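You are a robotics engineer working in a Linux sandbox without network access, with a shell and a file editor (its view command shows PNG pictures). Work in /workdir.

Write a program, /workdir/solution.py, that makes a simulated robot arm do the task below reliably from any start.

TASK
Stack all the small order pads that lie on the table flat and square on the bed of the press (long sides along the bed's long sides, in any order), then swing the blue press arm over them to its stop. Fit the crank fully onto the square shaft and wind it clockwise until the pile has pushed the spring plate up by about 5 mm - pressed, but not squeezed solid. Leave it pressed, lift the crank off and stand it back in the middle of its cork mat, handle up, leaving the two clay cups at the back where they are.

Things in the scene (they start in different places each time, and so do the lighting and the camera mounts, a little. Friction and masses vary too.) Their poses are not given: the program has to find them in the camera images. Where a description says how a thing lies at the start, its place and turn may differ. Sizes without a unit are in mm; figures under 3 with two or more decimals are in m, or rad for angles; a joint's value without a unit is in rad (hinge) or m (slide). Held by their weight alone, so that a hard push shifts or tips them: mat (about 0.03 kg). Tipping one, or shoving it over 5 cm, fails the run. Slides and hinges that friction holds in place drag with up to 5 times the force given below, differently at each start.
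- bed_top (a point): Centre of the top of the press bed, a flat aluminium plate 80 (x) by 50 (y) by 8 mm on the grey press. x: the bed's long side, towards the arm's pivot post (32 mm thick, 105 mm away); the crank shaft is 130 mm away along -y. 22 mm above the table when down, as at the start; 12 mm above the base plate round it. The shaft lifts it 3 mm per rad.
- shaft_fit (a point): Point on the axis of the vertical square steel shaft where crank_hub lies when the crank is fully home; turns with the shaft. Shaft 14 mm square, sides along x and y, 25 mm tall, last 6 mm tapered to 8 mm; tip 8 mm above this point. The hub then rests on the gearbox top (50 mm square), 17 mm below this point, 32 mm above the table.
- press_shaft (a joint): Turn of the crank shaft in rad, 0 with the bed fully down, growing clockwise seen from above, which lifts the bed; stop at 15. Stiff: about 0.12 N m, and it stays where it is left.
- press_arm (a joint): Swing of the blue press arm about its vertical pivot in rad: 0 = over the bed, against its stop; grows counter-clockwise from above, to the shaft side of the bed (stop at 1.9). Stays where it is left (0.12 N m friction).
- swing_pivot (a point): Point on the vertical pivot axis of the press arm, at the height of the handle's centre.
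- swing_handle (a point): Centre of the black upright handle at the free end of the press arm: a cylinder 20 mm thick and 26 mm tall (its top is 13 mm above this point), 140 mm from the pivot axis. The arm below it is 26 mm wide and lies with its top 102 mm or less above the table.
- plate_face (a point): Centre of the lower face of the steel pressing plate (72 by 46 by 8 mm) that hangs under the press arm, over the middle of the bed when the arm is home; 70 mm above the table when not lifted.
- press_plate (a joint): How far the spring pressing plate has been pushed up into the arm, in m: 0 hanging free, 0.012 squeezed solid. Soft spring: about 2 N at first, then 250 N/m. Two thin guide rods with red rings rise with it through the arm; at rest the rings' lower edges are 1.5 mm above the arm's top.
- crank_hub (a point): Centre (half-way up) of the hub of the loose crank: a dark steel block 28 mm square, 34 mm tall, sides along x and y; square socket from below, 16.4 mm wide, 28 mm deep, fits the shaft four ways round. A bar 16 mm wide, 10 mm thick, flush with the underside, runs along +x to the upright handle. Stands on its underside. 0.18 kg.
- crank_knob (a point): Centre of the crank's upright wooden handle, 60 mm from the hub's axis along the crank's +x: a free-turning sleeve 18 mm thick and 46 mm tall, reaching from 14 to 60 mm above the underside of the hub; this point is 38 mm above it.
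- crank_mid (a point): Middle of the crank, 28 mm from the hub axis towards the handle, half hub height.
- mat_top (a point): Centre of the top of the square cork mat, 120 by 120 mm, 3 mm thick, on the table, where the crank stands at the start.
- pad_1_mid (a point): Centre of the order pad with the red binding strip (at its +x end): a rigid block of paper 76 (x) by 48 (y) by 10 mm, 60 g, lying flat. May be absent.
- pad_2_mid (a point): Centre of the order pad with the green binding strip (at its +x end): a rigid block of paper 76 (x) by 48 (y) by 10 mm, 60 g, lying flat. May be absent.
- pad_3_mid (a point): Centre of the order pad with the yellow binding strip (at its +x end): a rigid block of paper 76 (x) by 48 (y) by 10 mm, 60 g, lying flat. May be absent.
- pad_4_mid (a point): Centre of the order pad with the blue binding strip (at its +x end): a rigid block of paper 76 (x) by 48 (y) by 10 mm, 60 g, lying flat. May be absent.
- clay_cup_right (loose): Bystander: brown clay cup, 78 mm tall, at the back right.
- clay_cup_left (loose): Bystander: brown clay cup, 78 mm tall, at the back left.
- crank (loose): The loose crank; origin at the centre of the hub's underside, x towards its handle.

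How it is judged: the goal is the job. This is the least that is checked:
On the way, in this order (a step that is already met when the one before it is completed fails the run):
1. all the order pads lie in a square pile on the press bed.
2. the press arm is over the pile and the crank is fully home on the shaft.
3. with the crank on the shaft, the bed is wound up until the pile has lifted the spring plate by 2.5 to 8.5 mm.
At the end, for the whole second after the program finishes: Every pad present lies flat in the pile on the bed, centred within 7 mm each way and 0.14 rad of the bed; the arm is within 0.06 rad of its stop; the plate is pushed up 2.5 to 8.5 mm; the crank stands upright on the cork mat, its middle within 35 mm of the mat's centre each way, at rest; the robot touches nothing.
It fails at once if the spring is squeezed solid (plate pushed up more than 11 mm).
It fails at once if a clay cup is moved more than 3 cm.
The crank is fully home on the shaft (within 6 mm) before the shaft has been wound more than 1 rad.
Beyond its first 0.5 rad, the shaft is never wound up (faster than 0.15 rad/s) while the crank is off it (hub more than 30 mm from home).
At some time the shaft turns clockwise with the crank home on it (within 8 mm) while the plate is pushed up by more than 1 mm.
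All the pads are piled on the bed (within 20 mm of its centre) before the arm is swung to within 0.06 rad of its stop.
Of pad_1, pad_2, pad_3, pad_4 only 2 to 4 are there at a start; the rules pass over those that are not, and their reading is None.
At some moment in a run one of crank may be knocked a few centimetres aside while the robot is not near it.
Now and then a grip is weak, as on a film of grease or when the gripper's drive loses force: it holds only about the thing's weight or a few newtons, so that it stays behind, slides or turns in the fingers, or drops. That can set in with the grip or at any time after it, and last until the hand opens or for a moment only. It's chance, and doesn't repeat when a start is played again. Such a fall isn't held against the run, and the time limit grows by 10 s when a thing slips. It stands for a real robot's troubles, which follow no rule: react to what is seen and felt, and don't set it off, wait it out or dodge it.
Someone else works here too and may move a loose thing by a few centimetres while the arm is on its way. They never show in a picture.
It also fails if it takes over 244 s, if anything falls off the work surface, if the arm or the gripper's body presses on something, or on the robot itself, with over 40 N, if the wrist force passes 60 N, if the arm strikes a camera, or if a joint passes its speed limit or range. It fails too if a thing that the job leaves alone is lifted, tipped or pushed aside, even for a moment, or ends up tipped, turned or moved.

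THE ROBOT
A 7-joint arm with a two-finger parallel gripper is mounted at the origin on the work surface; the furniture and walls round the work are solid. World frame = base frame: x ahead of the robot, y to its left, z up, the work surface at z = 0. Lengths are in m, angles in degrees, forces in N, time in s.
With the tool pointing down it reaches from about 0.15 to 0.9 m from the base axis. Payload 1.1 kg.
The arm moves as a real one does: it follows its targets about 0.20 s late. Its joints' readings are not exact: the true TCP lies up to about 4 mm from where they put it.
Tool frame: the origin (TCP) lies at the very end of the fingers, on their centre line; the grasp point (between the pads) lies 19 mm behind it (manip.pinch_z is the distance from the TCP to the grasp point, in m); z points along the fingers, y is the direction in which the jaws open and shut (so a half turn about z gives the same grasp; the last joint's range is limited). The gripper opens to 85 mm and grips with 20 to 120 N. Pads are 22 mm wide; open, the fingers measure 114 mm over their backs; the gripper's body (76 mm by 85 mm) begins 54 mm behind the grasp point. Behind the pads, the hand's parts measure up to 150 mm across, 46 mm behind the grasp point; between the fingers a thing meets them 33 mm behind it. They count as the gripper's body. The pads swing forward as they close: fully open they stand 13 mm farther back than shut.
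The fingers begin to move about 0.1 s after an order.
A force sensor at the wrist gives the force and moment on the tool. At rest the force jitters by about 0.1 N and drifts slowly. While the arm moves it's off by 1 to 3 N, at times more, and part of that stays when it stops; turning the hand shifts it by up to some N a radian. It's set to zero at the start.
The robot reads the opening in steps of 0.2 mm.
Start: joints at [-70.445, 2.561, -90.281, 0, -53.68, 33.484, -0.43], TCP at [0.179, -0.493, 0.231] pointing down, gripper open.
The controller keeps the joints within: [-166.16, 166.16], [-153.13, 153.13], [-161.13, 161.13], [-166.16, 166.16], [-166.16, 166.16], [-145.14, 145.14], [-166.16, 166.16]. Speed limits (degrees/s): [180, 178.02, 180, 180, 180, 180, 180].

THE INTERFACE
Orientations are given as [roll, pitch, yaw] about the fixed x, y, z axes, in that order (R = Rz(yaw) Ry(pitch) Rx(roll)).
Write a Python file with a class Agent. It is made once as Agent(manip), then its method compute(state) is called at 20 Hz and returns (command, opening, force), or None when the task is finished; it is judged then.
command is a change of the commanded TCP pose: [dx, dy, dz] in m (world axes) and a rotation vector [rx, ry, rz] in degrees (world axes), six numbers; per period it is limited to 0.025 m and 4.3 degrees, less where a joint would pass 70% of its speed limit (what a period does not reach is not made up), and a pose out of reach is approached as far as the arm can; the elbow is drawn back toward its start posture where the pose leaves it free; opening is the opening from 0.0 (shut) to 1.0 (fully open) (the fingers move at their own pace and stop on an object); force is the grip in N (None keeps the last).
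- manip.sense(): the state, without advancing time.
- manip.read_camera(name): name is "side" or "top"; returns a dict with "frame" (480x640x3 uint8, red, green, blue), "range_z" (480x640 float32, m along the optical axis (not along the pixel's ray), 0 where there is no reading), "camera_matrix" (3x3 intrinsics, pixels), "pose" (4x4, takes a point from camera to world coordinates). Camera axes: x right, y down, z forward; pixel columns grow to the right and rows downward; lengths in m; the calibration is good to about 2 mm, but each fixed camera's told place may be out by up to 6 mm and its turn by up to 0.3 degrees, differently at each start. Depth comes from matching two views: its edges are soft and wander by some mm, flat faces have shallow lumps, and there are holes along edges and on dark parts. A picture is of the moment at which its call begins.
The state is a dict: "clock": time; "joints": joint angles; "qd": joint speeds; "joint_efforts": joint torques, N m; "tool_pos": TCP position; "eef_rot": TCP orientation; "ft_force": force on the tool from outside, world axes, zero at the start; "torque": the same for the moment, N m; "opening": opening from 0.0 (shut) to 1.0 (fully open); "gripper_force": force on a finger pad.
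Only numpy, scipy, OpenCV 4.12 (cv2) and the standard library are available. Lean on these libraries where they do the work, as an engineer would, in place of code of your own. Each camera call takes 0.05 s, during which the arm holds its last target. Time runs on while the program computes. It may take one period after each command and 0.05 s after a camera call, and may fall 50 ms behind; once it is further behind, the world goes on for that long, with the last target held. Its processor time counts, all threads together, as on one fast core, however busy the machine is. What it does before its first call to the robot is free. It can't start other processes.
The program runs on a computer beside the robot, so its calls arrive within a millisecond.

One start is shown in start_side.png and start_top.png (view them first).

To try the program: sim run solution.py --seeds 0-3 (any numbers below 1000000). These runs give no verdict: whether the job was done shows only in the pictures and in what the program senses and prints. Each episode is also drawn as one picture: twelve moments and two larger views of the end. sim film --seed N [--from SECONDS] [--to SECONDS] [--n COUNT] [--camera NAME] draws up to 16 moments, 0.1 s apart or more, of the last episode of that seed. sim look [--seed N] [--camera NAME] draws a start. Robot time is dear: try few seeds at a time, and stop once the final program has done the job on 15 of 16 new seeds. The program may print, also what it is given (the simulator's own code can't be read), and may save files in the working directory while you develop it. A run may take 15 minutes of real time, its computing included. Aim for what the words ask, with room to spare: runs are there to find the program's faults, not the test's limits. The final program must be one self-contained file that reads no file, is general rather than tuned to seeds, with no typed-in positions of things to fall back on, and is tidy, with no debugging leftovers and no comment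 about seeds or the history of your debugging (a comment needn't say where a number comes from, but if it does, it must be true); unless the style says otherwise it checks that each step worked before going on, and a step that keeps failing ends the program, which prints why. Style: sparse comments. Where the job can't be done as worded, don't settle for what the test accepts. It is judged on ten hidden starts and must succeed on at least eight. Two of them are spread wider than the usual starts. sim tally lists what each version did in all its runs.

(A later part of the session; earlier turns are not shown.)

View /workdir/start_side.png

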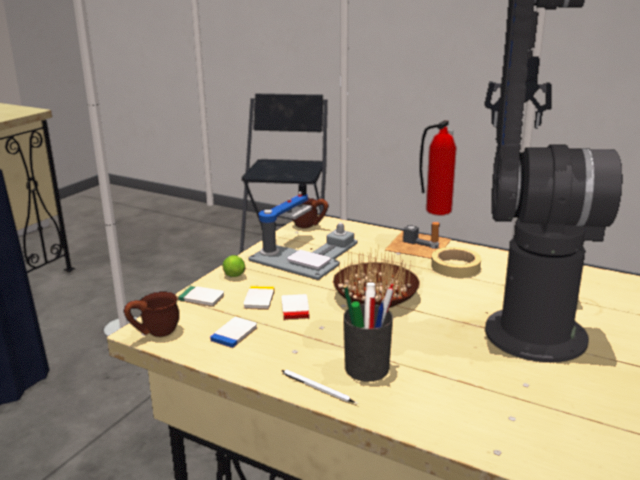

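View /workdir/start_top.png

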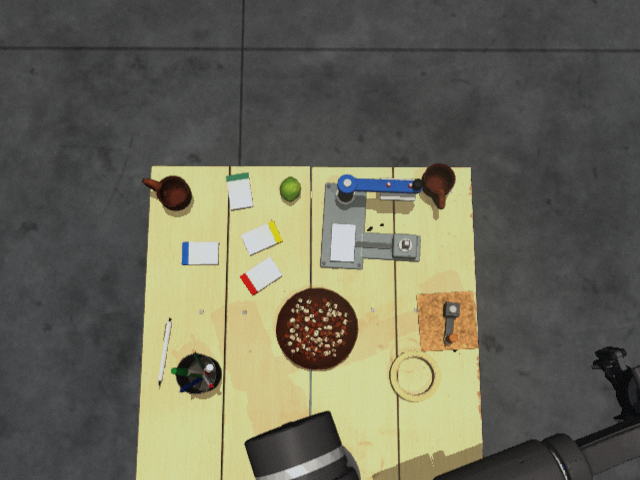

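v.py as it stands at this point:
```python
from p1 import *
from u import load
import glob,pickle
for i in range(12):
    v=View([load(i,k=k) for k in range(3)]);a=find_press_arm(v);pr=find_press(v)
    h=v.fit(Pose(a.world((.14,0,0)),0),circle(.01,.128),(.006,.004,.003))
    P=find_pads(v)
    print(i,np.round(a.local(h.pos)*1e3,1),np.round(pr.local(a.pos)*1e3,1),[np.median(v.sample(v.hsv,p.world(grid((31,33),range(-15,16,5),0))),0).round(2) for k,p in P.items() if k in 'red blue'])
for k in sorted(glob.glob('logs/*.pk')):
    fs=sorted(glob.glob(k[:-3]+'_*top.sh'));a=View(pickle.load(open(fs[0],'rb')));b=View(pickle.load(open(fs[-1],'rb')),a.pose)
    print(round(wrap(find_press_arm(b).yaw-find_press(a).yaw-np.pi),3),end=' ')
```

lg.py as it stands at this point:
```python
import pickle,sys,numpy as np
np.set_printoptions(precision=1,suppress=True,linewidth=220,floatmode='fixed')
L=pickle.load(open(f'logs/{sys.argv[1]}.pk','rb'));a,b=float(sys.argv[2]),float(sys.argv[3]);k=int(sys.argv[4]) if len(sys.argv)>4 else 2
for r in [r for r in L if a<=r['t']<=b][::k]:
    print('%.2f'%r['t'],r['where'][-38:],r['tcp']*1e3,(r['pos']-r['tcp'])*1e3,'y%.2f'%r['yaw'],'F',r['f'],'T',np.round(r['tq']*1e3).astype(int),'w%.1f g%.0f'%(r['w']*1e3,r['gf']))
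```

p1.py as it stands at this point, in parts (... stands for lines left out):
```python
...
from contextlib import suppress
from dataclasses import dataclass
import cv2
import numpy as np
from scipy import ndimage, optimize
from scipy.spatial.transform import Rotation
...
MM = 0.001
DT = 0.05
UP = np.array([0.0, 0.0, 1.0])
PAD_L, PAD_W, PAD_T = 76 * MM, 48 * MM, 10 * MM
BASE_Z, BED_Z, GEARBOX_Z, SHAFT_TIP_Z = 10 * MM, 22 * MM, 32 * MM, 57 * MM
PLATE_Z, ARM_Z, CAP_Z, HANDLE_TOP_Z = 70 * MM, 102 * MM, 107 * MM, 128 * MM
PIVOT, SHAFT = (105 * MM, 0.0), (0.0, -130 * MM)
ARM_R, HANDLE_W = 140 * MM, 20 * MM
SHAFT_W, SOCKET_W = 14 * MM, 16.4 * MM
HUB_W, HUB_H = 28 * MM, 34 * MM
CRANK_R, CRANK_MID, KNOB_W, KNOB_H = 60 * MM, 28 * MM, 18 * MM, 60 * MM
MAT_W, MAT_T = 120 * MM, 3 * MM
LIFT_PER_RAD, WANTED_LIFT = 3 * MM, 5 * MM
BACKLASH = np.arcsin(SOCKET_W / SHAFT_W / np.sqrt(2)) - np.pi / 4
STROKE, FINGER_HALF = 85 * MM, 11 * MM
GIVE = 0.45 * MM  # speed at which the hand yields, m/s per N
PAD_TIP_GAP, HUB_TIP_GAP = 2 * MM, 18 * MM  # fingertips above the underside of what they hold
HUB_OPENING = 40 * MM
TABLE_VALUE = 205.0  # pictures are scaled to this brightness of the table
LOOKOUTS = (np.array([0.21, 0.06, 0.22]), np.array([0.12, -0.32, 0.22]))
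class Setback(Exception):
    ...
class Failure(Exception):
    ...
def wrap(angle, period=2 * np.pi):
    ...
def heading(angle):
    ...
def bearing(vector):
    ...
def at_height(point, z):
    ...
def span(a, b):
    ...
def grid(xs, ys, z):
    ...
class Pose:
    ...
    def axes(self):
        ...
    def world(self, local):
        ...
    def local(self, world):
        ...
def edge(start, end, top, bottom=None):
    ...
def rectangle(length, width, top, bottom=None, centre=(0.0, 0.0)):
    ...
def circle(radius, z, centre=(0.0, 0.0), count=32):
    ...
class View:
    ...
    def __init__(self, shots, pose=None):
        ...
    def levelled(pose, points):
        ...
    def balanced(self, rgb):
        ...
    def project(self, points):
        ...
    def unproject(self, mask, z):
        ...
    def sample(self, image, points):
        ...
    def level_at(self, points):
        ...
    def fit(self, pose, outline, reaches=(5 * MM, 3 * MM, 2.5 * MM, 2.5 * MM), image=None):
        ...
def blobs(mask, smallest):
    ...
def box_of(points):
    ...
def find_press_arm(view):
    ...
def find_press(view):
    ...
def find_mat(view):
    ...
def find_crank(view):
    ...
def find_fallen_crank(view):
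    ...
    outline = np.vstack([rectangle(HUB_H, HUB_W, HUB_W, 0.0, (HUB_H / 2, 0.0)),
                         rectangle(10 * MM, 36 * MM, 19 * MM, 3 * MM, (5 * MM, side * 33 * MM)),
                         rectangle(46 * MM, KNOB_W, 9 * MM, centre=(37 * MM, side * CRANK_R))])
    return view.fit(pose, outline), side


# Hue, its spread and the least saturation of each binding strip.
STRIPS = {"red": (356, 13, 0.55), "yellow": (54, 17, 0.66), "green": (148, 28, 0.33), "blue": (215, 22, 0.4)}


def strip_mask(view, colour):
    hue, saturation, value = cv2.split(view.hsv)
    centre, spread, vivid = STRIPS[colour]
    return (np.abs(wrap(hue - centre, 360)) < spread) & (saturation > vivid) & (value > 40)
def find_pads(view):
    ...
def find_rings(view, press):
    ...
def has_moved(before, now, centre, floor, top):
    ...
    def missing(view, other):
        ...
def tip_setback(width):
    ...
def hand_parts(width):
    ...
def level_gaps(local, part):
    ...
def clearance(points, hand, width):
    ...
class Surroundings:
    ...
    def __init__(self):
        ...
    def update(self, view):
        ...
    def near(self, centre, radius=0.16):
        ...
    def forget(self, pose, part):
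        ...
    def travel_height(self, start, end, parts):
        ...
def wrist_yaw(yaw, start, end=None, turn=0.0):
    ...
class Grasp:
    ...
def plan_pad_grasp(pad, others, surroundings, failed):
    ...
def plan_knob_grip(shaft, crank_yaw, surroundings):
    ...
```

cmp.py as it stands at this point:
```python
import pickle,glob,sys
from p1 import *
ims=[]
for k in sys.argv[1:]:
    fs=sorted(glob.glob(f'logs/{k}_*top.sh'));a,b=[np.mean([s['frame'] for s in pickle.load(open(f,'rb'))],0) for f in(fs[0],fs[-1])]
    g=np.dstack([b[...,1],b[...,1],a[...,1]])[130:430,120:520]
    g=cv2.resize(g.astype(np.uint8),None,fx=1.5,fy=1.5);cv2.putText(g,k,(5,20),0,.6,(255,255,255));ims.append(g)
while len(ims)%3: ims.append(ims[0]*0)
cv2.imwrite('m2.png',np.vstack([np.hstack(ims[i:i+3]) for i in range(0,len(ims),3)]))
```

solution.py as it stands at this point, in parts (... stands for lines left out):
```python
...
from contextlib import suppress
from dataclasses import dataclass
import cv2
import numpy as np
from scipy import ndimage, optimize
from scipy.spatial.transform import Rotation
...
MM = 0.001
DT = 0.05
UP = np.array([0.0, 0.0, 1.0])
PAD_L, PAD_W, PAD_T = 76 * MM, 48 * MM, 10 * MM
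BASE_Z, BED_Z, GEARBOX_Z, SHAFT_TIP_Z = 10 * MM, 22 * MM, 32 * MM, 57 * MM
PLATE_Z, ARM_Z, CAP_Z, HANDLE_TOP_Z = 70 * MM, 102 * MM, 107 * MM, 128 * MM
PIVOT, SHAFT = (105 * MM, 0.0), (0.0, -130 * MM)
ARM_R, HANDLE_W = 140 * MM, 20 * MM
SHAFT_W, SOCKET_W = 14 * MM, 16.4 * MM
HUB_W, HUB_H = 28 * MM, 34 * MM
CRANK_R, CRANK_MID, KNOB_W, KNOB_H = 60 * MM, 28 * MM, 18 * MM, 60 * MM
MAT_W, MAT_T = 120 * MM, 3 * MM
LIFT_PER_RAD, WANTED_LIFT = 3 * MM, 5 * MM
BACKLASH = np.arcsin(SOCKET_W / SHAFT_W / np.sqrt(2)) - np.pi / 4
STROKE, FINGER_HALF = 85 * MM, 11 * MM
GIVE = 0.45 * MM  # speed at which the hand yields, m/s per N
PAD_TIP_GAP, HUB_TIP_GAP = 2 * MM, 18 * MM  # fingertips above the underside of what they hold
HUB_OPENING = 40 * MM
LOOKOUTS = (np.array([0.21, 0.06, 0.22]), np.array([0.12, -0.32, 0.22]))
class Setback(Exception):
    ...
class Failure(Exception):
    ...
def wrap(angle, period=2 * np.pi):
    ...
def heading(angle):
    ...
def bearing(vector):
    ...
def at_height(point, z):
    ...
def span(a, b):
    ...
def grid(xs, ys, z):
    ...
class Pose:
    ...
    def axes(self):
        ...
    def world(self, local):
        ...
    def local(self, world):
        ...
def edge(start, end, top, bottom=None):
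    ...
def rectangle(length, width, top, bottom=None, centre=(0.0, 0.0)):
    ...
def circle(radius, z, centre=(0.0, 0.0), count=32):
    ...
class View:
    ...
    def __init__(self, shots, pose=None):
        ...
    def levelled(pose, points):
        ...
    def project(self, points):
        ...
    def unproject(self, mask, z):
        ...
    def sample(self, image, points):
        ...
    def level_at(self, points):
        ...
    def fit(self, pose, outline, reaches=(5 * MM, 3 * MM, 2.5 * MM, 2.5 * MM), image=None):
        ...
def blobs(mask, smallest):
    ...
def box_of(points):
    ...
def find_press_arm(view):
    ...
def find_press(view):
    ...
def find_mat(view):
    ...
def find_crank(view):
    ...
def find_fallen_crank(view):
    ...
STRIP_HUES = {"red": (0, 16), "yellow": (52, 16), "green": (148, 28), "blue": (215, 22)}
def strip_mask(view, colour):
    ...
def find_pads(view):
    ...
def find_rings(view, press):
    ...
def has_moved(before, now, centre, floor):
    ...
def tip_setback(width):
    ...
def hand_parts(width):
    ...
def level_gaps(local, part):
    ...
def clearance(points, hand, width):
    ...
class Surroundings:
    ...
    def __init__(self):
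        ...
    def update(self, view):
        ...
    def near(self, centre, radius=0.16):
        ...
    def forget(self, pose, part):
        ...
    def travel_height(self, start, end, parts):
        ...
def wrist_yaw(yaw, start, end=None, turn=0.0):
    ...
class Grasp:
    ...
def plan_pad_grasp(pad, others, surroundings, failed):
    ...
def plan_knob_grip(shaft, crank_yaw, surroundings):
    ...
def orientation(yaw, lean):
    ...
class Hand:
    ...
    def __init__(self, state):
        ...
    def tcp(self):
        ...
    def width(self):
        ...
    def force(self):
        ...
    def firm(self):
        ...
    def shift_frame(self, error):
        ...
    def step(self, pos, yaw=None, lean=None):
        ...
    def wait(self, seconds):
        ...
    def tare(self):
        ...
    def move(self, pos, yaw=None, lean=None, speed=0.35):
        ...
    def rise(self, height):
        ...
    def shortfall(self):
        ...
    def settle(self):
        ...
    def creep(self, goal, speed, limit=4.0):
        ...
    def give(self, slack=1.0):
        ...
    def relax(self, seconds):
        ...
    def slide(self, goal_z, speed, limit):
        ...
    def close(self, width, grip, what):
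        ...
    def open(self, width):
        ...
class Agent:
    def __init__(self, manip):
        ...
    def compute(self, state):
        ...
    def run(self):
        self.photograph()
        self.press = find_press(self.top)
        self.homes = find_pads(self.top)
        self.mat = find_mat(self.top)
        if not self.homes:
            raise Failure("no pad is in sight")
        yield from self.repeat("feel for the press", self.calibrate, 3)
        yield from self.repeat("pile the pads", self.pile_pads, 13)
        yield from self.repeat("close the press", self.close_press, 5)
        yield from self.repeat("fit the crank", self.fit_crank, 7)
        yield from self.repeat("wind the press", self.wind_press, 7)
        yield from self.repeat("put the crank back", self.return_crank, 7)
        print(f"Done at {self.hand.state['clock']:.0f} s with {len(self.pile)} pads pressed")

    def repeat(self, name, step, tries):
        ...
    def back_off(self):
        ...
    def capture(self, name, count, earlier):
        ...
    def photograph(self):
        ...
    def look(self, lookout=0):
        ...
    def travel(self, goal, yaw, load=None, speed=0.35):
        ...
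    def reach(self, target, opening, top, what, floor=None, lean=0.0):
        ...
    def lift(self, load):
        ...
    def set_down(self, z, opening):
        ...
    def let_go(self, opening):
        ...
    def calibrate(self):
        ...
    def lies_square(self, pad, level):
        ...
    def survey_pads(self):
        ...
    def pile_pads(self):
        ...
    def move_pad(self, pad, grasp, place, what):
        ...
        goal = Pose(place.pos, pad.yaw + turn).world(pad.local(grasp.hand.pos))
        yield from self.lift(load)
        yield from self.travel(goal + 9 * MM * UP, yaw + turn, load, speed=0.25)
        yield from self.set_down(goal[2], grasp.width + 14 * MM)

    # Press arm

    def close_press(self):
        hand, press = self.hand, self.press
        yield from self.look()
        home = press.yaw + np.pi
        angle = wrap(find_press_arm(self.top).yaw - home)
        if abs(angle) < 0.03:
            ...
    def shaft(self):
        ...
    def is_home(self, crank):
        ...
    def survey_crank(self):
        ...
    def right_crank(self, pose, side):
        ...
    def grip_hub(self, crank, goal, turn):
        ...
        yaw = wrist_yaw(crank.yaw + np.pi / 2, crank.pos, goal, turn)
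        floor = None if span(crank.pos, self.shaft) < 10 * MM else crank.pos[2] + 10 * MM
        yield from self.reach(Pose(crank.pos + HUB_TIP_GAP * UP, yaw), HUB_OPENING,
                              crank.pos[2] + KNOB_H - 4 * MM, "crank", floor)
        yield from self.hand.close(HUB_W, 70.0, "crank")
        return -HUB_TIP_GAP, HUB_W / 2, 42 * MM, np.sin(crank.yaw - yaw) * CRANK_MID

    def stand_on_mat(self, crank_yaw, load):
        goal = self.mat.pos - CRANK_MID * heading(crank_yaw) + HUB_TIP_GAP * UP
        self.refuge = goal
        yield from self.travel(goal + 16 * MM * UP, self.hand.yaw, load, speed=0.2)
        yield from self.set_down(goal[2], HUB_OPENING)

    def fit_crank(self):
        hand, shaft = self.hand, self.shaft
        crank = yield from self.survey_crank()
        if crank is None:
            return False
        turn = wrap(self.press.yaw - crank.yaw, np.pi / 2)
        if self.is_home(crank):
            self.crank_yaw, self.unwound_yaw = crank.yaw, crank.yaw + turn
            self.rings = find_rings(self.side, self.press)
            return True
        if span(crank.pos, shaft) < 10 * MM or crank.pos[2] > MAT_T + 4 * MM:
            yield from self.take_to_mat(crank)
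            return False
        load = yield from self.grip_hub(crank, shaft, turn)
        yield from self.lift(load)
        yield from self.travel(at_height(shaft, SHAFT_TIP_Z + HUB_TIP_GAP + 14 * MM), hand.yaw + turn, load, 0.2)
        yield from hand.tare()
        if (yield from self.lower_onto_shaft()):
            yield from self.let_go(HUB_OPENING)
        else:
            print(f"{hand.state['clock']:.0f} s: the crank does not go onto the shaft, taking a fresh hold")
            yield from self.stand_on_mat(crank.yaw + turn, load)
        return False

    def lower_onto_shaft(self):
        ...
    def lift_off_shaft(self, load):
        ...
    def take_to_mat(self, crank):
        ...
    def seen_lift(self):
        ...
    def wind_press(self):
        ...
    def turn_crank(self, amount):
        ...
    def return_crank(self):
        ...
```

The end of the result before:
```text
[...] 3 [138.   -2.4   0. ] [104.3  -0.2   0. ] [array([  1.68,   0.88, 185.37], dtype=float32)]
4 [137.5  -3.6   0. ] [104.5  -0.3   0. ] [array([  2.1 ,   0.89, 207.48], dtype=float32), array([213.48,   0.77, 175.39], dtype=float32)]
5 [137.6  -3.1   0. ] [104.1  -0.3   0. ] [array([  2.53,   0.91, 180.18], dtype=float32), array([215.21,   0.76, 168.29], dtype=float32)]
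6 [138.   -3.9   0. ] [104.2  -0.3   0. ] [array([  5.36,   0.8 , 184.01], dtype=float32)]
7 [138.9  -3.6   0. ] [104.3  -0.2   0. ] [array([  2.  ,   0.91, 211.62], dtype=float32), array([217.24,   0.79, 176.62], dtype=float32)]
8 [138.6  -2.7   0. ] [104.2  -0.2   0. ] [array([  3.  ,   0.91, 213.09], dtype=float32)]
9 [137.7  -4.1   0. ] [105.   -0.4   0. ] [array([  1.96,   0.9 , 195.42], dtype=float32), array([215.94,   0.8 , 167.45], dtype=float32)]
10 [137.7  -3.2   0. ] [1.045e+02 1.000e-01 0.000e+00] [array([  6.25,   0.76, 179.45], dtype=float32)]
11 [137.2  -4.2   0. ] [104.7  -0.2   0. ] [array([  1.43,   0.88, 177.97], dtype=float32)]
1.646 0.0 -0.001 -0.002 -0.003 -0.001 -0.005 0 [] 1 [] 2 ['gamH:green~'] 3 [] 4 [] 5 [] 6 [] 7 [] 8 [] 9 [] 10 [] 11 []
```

```bash
cd /workdir; sed -i 's/"red": (356, 13, 0.55)/"red": (0, 14, 0.55)/' p1.py; cat p1.py p2.py > solution.py; rm logs/*
cat > h2.py <<'E'

_B=Agent
class Agent(_B):
    def compute(s,st):
        r=super().compute(st)
        if r is None: return r
        if not hasattr(s,'todo'):
            g=np.random.default_rng(int(s.press.pos[0]*1e4)); s.until=0
            s.todo={'pad0':g.uniform(.04,.09),'pad1':g.uniform(.01,.035),'arm':g.uniform(.03,.1),'fit':g.uniform(.01,.07),'wind':g.uniform(2,5),'ret':g.uniform(.01,.05)};s.t0=None
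        w=s.log[-1]['where'];h=s.hand;k=None;t=st['clock']
        if h.held:
            if 'move_pad/travel' in w and span(h.tcp,s.press.pos)<s.todo.get(f'pad{len(s.pile)}',0): k=f'pad{len(s.pile)}'
            if w=='close_press' and span(h.tcp,s.press.pos)<s.todo.get('arm',-1)+.03: k='arm'
            if w.startswith('fit_crank/travel') and span(h.tcp,s.shaft)<s.todo.get('fit',0): k='fit'
            if w.startswith('return') and 'stand_on_mat' in w and span(h.tcp,s.shaft)>s.todo.get('ret',9): k='ret'
            if w=='wind_press/turn_crank':
                s.t0=s.t0 or t
                if t-s.t0>s.todo.get('wind',999): k='wind'
        if k: print('%.1f INJECT'%t,k,s.todo.pop(k)); s.until=t+.3
        if t<s.until: r=(r[0],min(1,st['opening']+.06),r[2])
        return r
    def right_crank(s,p,side):
        print('fallen',p,side)
        yield from super().right_crank(p,side)
E
cat solution.py dbg.py h2.py > x.py; sim run x.py --seeds 10-13
```

```text
seed 10: ran (142.9 s, 1.25 s of it while the program computed)
  peaks (forces smoothed over 0.04 s; joint_speed as a share of its limit): {'wrist_N': 19.93, 'joint_speed': 0.56}; upsets: ['crank knocked at 47.9 s']
  printed:
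    17 red pad grasp [  0.   0. -11.] 0.048 0.064 merit 10.0
    22 s: weak grip on the red pad, taking a fresh hold
    24 s, pile the pads: the thing slipped out of the fingers
    27 red pad grasp [  0.   0. -11.] 0.048 0.064 merit 10.0
    33.2 INJECT pad0 0.05900897942917259
    34 s, pile the pads: the thing slipped out of the fingers
      pad 0 [-4.4 16.4 32. ] -0.022
    37 red pad grasp [  0.   0. -11.] 0.048 0.064 merit -10.8
      pad 0 [-0.4 -0.3 32. ] -0.0
    47 yellow pad grasp [  0.   0. -11.] 0.048 0.064 merit 10.0
    52 s: weak grip on the yellow pad, taking a fresh hold
    55.0 INJECT pad1 0.016266377706872205
    55 s, pile the pads: the thing slipped out of the fingers
      pad 1 [ 3.5  1.4 42. ] 0.029
    66.6 INJECT arm 0.08237372114601675
    67 s, close the press: the thing slipped out of the fingers
    81 crank rel shaft [-91.2  -5.4 -29. ] rel mat [34.6 73.1  0. ] yaw 3.58 arm 0.003
    89.0 INJECT fit 0.06159075898763326
    89 s, fit the crank: the thing slipped out of the fingers
    92 crank rel shaft [-56.5  -4.9 -29. ] rel mat [69.  85.2  0. ] yaw 3.00 arm 0.003
    98 s, fit the crank: a finger met something beside the crank
    101 crank rel shaft [-56.5  -4.9 -29. ] rel mat [68.9 85.2  0. ] yaw 3.00 arm 0.003
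    106 s, fit the crank: a finger met something beside the crank
    110 crank rel shaft [-56.5  -4.9 -29. ] rel mat [69.  85.1  0. ] yaw 3.00 arm 0.003
    115 s, fit the crank: a finger met something beside the crank
    118 crank rel shaft [-56.5  -4.9 -29. ] rel mat [69.  85.1  0. ] yaw 3.00 arm 0.003
    123 s, fit the crank: a finger met something beside the crank
    127 crank rel shaft [-56.5  -4.9 -29. ] rel mat [69.  85.2  0. ] yaw 3.00 arm 0.003
    132 s, fit the crank: a finger met something beside the crank
    135 crank rel shaft [-56.5  -4.9 -29. ] rel mat [69.  85.1  0. ] yaw 3.00 arm 0.003
    141 s, fit the crank: a finger met something beside the crank
    Stopped at 142 s: could not fit the crank: a finger met something beside the crank
    key 4828_-509 offset [-0.8 -3.2  2.7]
seed 11: ran (160.98 s, 1.78 s of it while the program computed)
  peaks (forces smoothed over 0.04 s; joint_speed as a share of its limit): {'wrist_N': 23.49, 'joint_speed': 0.57}; upsets: ['crank knocked at 26.2 s']
  printed:
    17 red pad grasp [  0.   0. -11.] 0.048 0.064 merit 10.0
    24.1 INJECT pad0 0.04848498725671421
    24 s, pile the pads: the thing slipped out of the fingers
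      pad 0 [-5.1  8.7 32. ] 0.026
    28 red pad grasp [-12.   0. -11.] 0.048 0.064 merit -7.1
      pad 0 [ 0.3 -0.4 32. ] -0.004
    39 yellow pad grasp [  0.   0. -11.] 0.048 0.064 merit 10.0
    45.3 INJECT pad1 0.02581784464805692
    46 s, pile the pads: the thing slipped out of the fingers
      pad 1 [ 1.8  3.3 42. ] 0.018
    56.8 INJECT arm 0.08399049639688733
    57 s, close the press: the thing slipped out of the fingers
    72 crank rel shaft [-147.9  -70.5  -29. ] rel mat [26.7 12.7  0. ] yaw 3.25 arm -0.003
    80.0 INJECT fit 0.010320315779936678
    80 s, fit the crank: the thing slipped out of the fingers
    84 crank rel shaft [ 1.5 -0.5  0. ] rel mat [ 123.8 -124.    29. ] yaw 3.03 arm -0.003
    84 crank rel shaft [ 1.5 -0.5  0. ] rel mat [ 123.8 -124.    29. ] yaw 3.03 arm -0.003
    92.3 INJECT wind 2.65762360119301
    92 s, wind the press: the thing slipped out of the fingers
    96 crank rel shaft [0.1 0.2 0. ] rel mat [ 149.  -165.5   29. ] yaw 0.85 arm -0.003
    118 crank rel shaft [-0.4  1.1  0. ] rel mat [  98.3 -149.6   29. ] yaw 4.56 arm -0.002
    Plate lift 5.1 mm by the turns, 4.7 mm by the rings
    118 crank rel shaft [-0.4  1.1  0. ] rel mat [  98.3 -149.7   29. ] yaw 4.56 arm -0.003
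    126.7 INJECT ret 0.018141247663517407
    127 s, put the crank back: the thing slipped out of the fingers
    fallen Pose(pos=array([ 0.38663671, -0.17268878,  0.00099423]), yaw=np.float64(3.6237851971510695)) 1
    fallen Pose(pos=array([ 0.30887093, -0.22812553,  0.00333716]), yaw=np.float64(4.010143756063068)) 1
    159 crank rel shaft [-190.2  -84.4  -29. ] rel mat [-0.6  1.3  0. ] yaw 5.59 arm -0.002
    Done at 159 s with 2 pads pressed
    key 4950_-324 offset [ 8.1 -0.2  2.8]
seed 12: ran (244.34 s, 1.99 s of it while the program computed)
  peaks (forces smoothed over 0.04 s; joint_speed as a share of its limit): {'wrist_N': 23.28, 'joint_speed': 0.6}; upsets: ['crank knocked at 9.8 s']
  printed:
    17 red pad grasp [  0.   0. -11.] 0.048 0.064 merit 10.0
    23.2 INJECT pad0 0.06470301314337022
    24 s, pile the pads: the thing slipped out of the fingers
      pad 0 [-11.1  58.3  16.9] 0.041
    27 red pad grasp [ -0.   8. -18.] 0.076 0.085 merit -7.2
      pad 0 [ 1.  -1.7 32. ] -0.016
    39 yellow pad grasp [  0.   0. -11.] 0.048 0.064 merit 10.0
    47.2 INJECT pad1 0.0329245920303533
    47 s, pile the pads: the thing slipped out of the fingers
      pad 1 [-3.9  4.9 42. ] 0.008
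    51 yellow pad grasp [  0.   0. -11.] 0.048 0.064 merit 10.0
      pad 1 [-0.1 -0.5 42. ] 0.004
    61 green pad grasp [  0.   0. -11.] 0.048 0.064 merit 10.0
      pad 2 [ 0.4 -0.6 52. ] -0.011
    74 blue pad grasp [  0.   0. -11.] 0.048 0.064 merit 10.0
    79 s: weak grip on the blue pad, taking a fresh hold
      pad 3 [ 0.7 -0.7 62. ] -0.009
    95.6 INJECT arm 0.0775267544311784
    96 s, close the press: the thing slipped out of the fingers
    111 crank rel shaft [-127.4  -21.4  -29. ] rel mat [ 34.9 -13.4   0. ] yaw 3.23 arm 0.002
    118.8 INJECT fit 0.0542714327076394
    119 s, fit the crank: the thing slipped out of the fingers
    fallen Pose(pos=array([ 0.48566585, -0.26122385,  0.00078986]), yaw=np.float64(4.402507655240906)) -1
    fallen Pose(pos=array([ 0.36289024, -0.27012313,  0.00350258]), yaw=np.float64(4.017513800889364)) -1
    154 crank rel shaft [-153.   -72.9  -29. ] rel mat [-0.7  1.8  0. ] yaw 2.52 arm 0.002
    171 crank rel shaft [ 1.  -0.8  0. ] rel mat [  80.1 -136.2   29. ] yaw 3.06 arm 0.002
    171 crank rel shaft [ 1.  -0.8  0. ] rel mat [  80.1 -136.1   29. ] yaw 3.06 arm 0.002
    181.0 INJECT wind 3.968015819377297
    181 s, wind the press: the thing slipped out of the fingers
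    185 crank rel shaft [ 0.3 -0.3  0. ] rel mat [  87.1 -191.    29. ] yaw 0.00 arm 0.002
    199 crank rel shaft [-0.9  0.3  0. ] rel mat [  58.1 -174.7   29. ] yaw 5.03 arm 0.002
    Plate lift 4.9 mm by the turns, rings not readable
    199 crank rel shaft [-0.9  0.3  0. ] rel mat [  58.1 -174.7   29. ] yaw 5.03 arm 0.002
    208.3 INJECT ret 0.04558725835215409
    209 s, put the crank back: the thing slipped out of the fingers
    fallen Pose(pos=array([ 0.4063232 , -0.21352569,  0.00101597]), yaw=np.float64(6.22705589663307)) -1
    fallen Pose(pos=array([ 0.28097304, -0.27401679,  0.0047648 ]), yaw=np.float64(0.8529035378971687)) -1
    232 s: weak grip on the fallen crank, taking a fresh hold
    key 5105_-856 offset [-0.2 -4.4  2.8]
seed 13: ran (198.04 s, 1.94 s of it while the program computed)
  peaks (forces smoothed over 0.04 s; joint_speed as a share of its limit): {'wrist_N': 24.14, 'joint_speed': 0.57}; upsets: ['pad_1 was moved 32 mm at 17.7 s', 'crank knocked at 49.4 s']
  printed:
    16 red pad grasp [  0.   0. -11.] 0.048 0.064 merit 10.0
    20 s, pile the pads: the red pad has been moved
    23 red pad grasp [  0.   0. -11.] 0.048 0.064 merit 10.0
    30.4 INJECT pad0 0.04933879007028169
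    31 s, pile the pads: the thing slipped out of the fingers
      pad 0 [-5.7 10.3 32. ] 0.009
    34 red pad grasp [  0.   0. -11.] 0.048 0.064 merit -10.6
      pad 0 [-0.4 -0.7 32. ] -0.015
    45 yellow pad grasp [  0.   0. -11.] 0.048 0.064 merit 10.0
    51.4 INJECT pad1 0.02510629325029178
    52 s, pile the pads: the thing slipped out of the fingers
      pad 1 [-0.   3.5 42. ] 0.002
    55 green pad grasp [  0.   0. -11.] 0.048 0.064 merit 10.0
    60 s: weak grip on the green pad, taking a fresh hold
      pad 2 [ 3.3 -0.9 52. ] -0.002
    69 blue pad grasp [  0.   0. -11.] 0.048 0.064 merit 10.0
      pad 3 [ 1.3 -0.5 62. ] -0.007
    88.7 INJECT arm 0.06882139546385442
    89 s, close the press: the thing slipped out of the fingers
    103 crank rel shaft [-88.  -85.5 -29. ] rel mat [-24.1 -20.1   0. ] yaw 2.99 arm 0.005
    111.6 INJECT fit 0.01831043459617719
    112 s, fit the crank: the thing slipped out of the fingers
    115 crank rel shaft [2.1 0.7 0. ] rel mat [ 74.9 -91.5  29. ] yaw 3.13 arm 0.005
    115 crank rel shaft [2.1 0.7 0. ] rel mat [ 74.9 -91.5  29. ] yaw 3.13 arm 0.005
    123.2 INJECT wind 2.2990026901262657
    123 s, wind the press: the thing slipped out of the fingers
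    127 crank rel shaft [0.9 0.  0. ] rel mat [ 107.  -121.4   29. ] yaw 1.25 arm 0.005
    142 crank rel shaft [-0.9  1.1  0. ] rel mat [  55.9 -130.5   29. ] yaw 5.05 arm 0.005
    Plate lift 4.9 mm by the turns, rings not readable
    142 crank rel shaft [-0.9  1.1  0. ] rel mat [  55.9 -130.5   29. ] yaw 5.05 arm 0.005
    148 s: weak grip on the crank, taking a fresh hold
    151.7 INJECT ret 0.012831917568654316
    152 s, put the crank back: the thing slipped out of the fingers
    fallen Pose(pos=array([ 0.38863337, -0.21052317,  0.00629462]), yaw=np.float64(0.3978466015600433)) -1
    159 s, put the crank back: a finger met something beside the fallen crank
    fallen Pose(pos=array([ 0.38866539, -0.21044801,  0.00628981]), yaw=np.float64(0.39637202460981286)) -1
    167 s, put the crank back: a finger met something beside the fallen crank
    fallen Pose(pos=array([ 0.38861279, -0.21036898,  0.00663772]), yaw=np.float64(0.3966910170478937)) -1
    174 s, put the crank back: a finger met something beside the fallen crank
    fallen Pose(pos=array([ 0.3886593 , -0.21042445,  0.00622557]), yaw=np.float64(0.3963065803692104)) -1
    181 s, put the crank back: a finger met something beside the fallen crank
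    fallen Pose(pos=array([ 0.38877247, -0.21036403,  0.00585513]), yaw=np.float64(0.3939322637531956)) -1
    189 s, put the crank back: a finger met something beside the fallen crank
    fallen Pose(pos=array([ 0.38855514, -0.21033196,  0.00687411]), yaw=np.float64(0.3968915271042214)) -1
    196 s, put the crank back: a finger met something beside the fallen crank
    Stopped at 197 s: could not put the crank back: a finger met something beside the fallen crank
    key 4621_-767 offset [-3.7 -3.   2.7]
seed 10 drawn, picture: /workdir/pics/film_37_10.png
seed 11 drawn, picture: /workdir/pics/film_37_11.png
seed 12 drawn, picture: /workdir/pics/film_37_12.png
seed 13 drawn, picture: /workdir/pics/film_37_13.png
4 run
```

```bash
cd /workdir; cat > v.py <<'E'
import pickle,glob
from p1 import *
def V(f,p=None): return View(pickle.load(open(f,'rb')),p)
row=[]
for k in('4828_-509','4621_-767'):
    fs=sorted(glob.glob(f'logs/{k}_*top.sh'));pr=find_press(V(fs[0]));v=V(fs[-1])
    import shutil;shutil.copy(fs[-1],'keep/')
    u,r=v.project(pr.world((-.04,-.13,0))).astype(int);sl=np.s_[r-45:r+45,u-45:u+45]
    h=cv2.applyColorMap(np.clip(np.nan_to_num(v.height)/.06*255,0,255).astype(np.uint8),cv2.COLORMAP_TURBO)
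    row+=[cv2.resize(x[sl],None,fx=5,fy=5,interpolation=0) for x in(v.rgb[...,::-1].clip(0,255).astype(np.uint8),h)]
rows=[np.hstack(row)]
for k,ts in(('5105_-856',(171,199)),('4621_-767',(115,142))):
    fs=sorted(glob.glob(f'logs/{k}_*side.sh'));pr=find_press(V(fs[0].replace('side','top')));a=V(fs[0]);row=[]
    for t in ts:
        f=min(fs,key=lambda f:abs(float(f[-13:-8])-t))
        v=V(f,a.pose);print(find_rings(v,pr));u,r=v.project(pr.pos+[0,0,.1]).astype(int);sl=np.s_[r-20:r+15,u-22:u+23]
        R,G,B=cv2.split(v.rgb);red=R-np.maximum(G,B)-np.maximum(G-B,0);print(np.sort(red[sl].ravel())[-30::3].round())
        row+=[cv2.resize(x[sl],None,fx=10,fy=10,interpolation=0) for x in(v.rgb[...,::-1].clip(0,255).astype(np.uint8),np.dstack([(red>25)*120,(red>40)*200,red*3]).clip(0,255).astype(np.uint8))]
    rows.append(np.hstack(row))
cv2.imwrite('m.png',np.vstack(rows))
E
python3 v.py; python3 lg.py 4828_-509 20.5 24.5 2
```

View /workdir/m.png

```text
[-0.47358791 -0.48435917]
[24. 24. 25. 25. 26. 26. 27. 29. 39. 43.]
[-0.46889471 -0.47799554]
[25. 26. 26. 27. 28. 30. 37. 50. 53. 62.]
[-0.47211845 -0.48176765]
[24. 24. 25. 26. 28. 32. 45. 52. 64. 67.]
[-0.46769179 -0.47621157]
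[25. 26. 28. 35. 42. 46. 51. 61. 66. 68.]
20.52 ile_pads/move_pad/move_pad/reach/creep [413.3 246.5  13.0] [ 0.1  0.3 -5.7] y-1.20 F [ 0.4 -0.1  0.3] T [-1 18 11] w64.1 g0
20.62 ile_pads/move_pad/move_pad/reach/creep [413.3 246.6  10.9] [ 0.1  0.3 -5.7] y-1.20 F [ 0.2 -0.2 -0.0] T [ 4  0 15] w64.1 g0
20.73 ile_pads/move_pad/move_pad/reach/creep [413.3 246.6   8.9] [ 0.0  0.2 -5.8] y-1.20 F [ 0.6 -0.2 -0.2] T [-3  0  4] w64.1 g0
20.82 ile_pads/move_pad/move_pad/reach/creep [413.3 246.6   6.8] [ 0.0  0.2 -5.8] y-1.20 F [ 0.6 -0.3 -0.1] T [-11   2  -8] w64.1 g0
20.93 ile_pads/move_pad/move_pad/reach/creep [413.3 246.6   4.7] [ 0.0  0.2 -5.8] y-1.20 F [ 0.0 -0.0 -0.2] T [  5 -13  10] w64.1 g0
21.02 ile_pads/move_pad/move_pad/reach/creep [413.4 246.6   2.6] [-0.0  0.2 -3.7] y-1.20 F [ 0.4 -0.1  0.3] T [ 4 11  2] w64.1 g0
21.12 ile_pads/move_pad/move_pad/reach/creep [413.2 246.5   0.7] [ 0.1  0.3 -1.8] y-1.20 F [-0.1  0.2  0.0] T [ 3  4 -7] w64.1 g0
21.23 ile_pads/move_pad/move_pad/reach/creep [413.2 246.5  -0.1] [ 0.1  0.3 -1.0] y-1.20 F [ 0.4 -0.2 -0.1] T [-6 13 -8] w64.1 g0
21.32 pile_pads/move_pad/move_pad/close/wait [413.3 246.6  -0.2] [ 0.0  0.2 -0.8] y-1.20 F [0.2 0.1 0.1] T [-5  0  3] w64.1 g0
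21.43 pile_pads/move_pad/move_pad/close/wait [413.4 246.6  -0.2] [-0.0  0.2 -0.9] y-1.20 F [ 0.1 -0.1 -0.2] T [-8 -1 20] w58.3 g0
21.52 pile_pads/move_pad/move_pad/close [413.7 246.8  -0.1] [-0.4  0.0 -0.6] y-1.20 F [-0.1 -1.0 23.4] T [-340  319    4] w46.6 g35
21.62 ile_pads/move_pad/move_pad/close/relax [413.8 246.8  -0.0] [-0.4  0.0  0.2] y-1.20 F [-0.8 -1.2 19.7] T [-280  234   20] w46.6 g34
21.73 ile_pads/move_pad/move_pad/close/relax [413.6 246.8  -0.3] [-0.2  0.0  0.9] y-1.20 F [ 1.0  0.4 -0.3] T [ 34 -62   7] w46.3 g39
21.82 pile_pads/move_pad/move_pad/close/open [413.6 246.7  -0.3] [-0.2  0.1  1.0] y-1.20 F [ 0.3  0.1 -0.7] T [-8 -7 10] w47.0 g17
21.93 pile_pads/move_pad/move_pad/close/open [413.5 246.7  -0.3] [-0.2  0.1  0.9] y-1.20 F [-0.1 -0.1 -1.0] T [-18  20  -9] w47.2 g16
22.02 pile_pads/move_pad/move_pad/close/open [413.6 246.8  -0.3] [-0.2  0.1  0.9] y-1.20 F [ 0.4  0.1 -0.2] T [ 13 -27   4] w60.3 g0
22.12 pile_pads/move_pad/move_pad/close/move [413.1 246.5  -0.4] [ 0.2  0.3 -0.7] y-1.20 F [ 0.2  0.1 -0.0] T [ 3 12  0] w63.9 g0
22.23 pile_pads/move_pad/move_pad/close/wait [413.1 246.4  -0.3] [ 0.3  0.4 -0.7] y-1.20 F [ 0.4  0.1 -0.1] T [ 6 -1 -7] w64.1 g0
22.32 pile_pads/move_pad/move_pad/close/wait [413.0 246.4  -0.4] [ 0.4  0.5 -0.7] y-1.20 F [ 0.2 -0.1 -0.1] T [  5 -21  14] w58.3 g0
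22.43 pile_pads/move_pad/move_pad/close [413.1 246.5  -0.2] [ 0.2  0.4 -0.6] y-1.20 F [ 1.1  0.2 16.4] T [-50 -30  -2] w46.6 g35
22.52 ile_pads/move_pad/move_pad/close/relax [413.1 246.5  -0.1] [ 0.2  0.4 -0.2] y-1.20 F [ 0.6 -0.0 11.6] T [-29 -62  11] w46.6 g34
22.62 ile_pads/move_pad/move_pad/close/relax [413.2 246.5  -0.1] [0.2 0.3 0.3] y-1.20 F [ 0.8 -0.1 11.3] T [ -8 -69  13] w46.6 g34
22.73 _pads/move_pad/move_pad/lift/rise/move [413.2 246.5  -0.0] [0.2 0.3 1.3] y-1.20 F [1.1 0.1 5.6] T [  23 -142   15] w46.3 g35
22.82 _pads/move_pad/move_pad/lift/rise/move [413.2 246.5   0.0] [0.2 0.3 8.4] y-1.20 F [1.3 0.2 1.4] T [  25 -125    0] w46.3 g36
22.93 _pads/move_pad/move_pad/lift/rise/move [412.3 246.0   0.8] [ 1.1  0.9 11.5] y-1.20 F [ 0.4  0.0 -1.2] T [-11 -13  17] w46.3 g36
23.02 ile_pads/move_pad/move_pad/travel/move [411.1 245.3   4.7] [ 2.3  1.5 12.0] y-1.20 F [ 0.0 -0.0 -0.7] T [-22   8   4] w46.3 g36
23.12 ile_pads/move_pad/move_pad/travel/move [412.4 246.1  10.1] [ 1.0  0.7 19.3] y-1.20 F [ 0.4 -0.1 -0.3] T [  9 -12   1] w46.3 g36
23.23 ile_pads/move_pad/move_pad/travel/move [412.6 246.2  15.8] [ 0.7  0.7 22.5] y-1.20 F [ 0.2  0.0 -0.8] T [  0 -22   7] w46.3 g36
23.32 ile_pads/move_pad/move_pad/travel/move [412.6 246.2  25.1] [ 0.9 -0.1 14.3] y-1.20 F [-0.3 -0.6 -0.6] T [ 2 -5  5] w46.3 g36
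23.43 ile_pads/move_pad/move_pad/travel/move [414.0 247.0  34.7] [ 0.9 -6.8  4.7] y-1.17 F [ 0.3  0.1 -0.5] T [  7 -19  -6] w46.3 g36
23.52 ile_pads/move_pad/move_pad/travel/move [414.2 246.7  39.1] [  3.4 -18.5   0.4] y-1.13 F [-0.1  1.0 -0.5] T [12 -3  7] w46.3 g36
23.62 ile_pads/move_pad/move_pad/travel/move [415.8 242.9  40.9] [  6.1 -32.5  -1.4] y-1.06 F [-0.2  0.5 -0.6] T [12 23 -3] w46.3 g36
23.73 ile_pads/move_pad/move_pad/travel/move [419.5 234.0  42.5] [  7.7 -46.7  -3.1] y-0.98 F [ 0.2  1.6 -0.6] T [ 51 -17  12] w47.2 g12
23.82 ile_pads/move_pad/move_pad/travel/move [422.5 218.3  42.7] [ 10.2 -54.8  -3.3] y-0.89 F [-0.4  1.1 -1.4] T [20 15 10] w47.5 g5
23.93 back_off [427.2 197.9  42.7] [  8.4 -46.3   0.0] y-0.84 F [ 0.3  1.5 -0.3] T [ 16 -19   2] w39.4 g0
24.02 back_off/relax [432.6 175.5  42.9] [  3.0 -24.0  -0.2] y-0.84 F [ 0.9 -0.3 -0.9] T [-68 -28   6] w23.6 g0
24.12 back_off/relax [435.9 160.3  44.4] [-0.3 -8.8 -1.6] y-0.84 F [ 0.4 -0.5 -0.0] T [-68 -32   5] w7.6 g0
24.23 back_off/relax [437.6 154.9  45.7] [-2.0 -3.3 -2.9] y-0.84 F [0.3 0.2 0.2] T [-10  -7   3] w0.0 g0
24.32 back_off/rise/move [437.0 153.1  45.3] [-1.5 -1.6  0.1] y-0.84 F [ 0.6 -0.2  0.0] T [-8  6  4] w0.0 g0
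24.43 back_off/rise/move [436.1 152.3  44.6] [-0.5 -0.8  8.6] y-0.84 F [ 0.2  0.2 -0.2] T [-16  -7  -5] w0.0 g0
```

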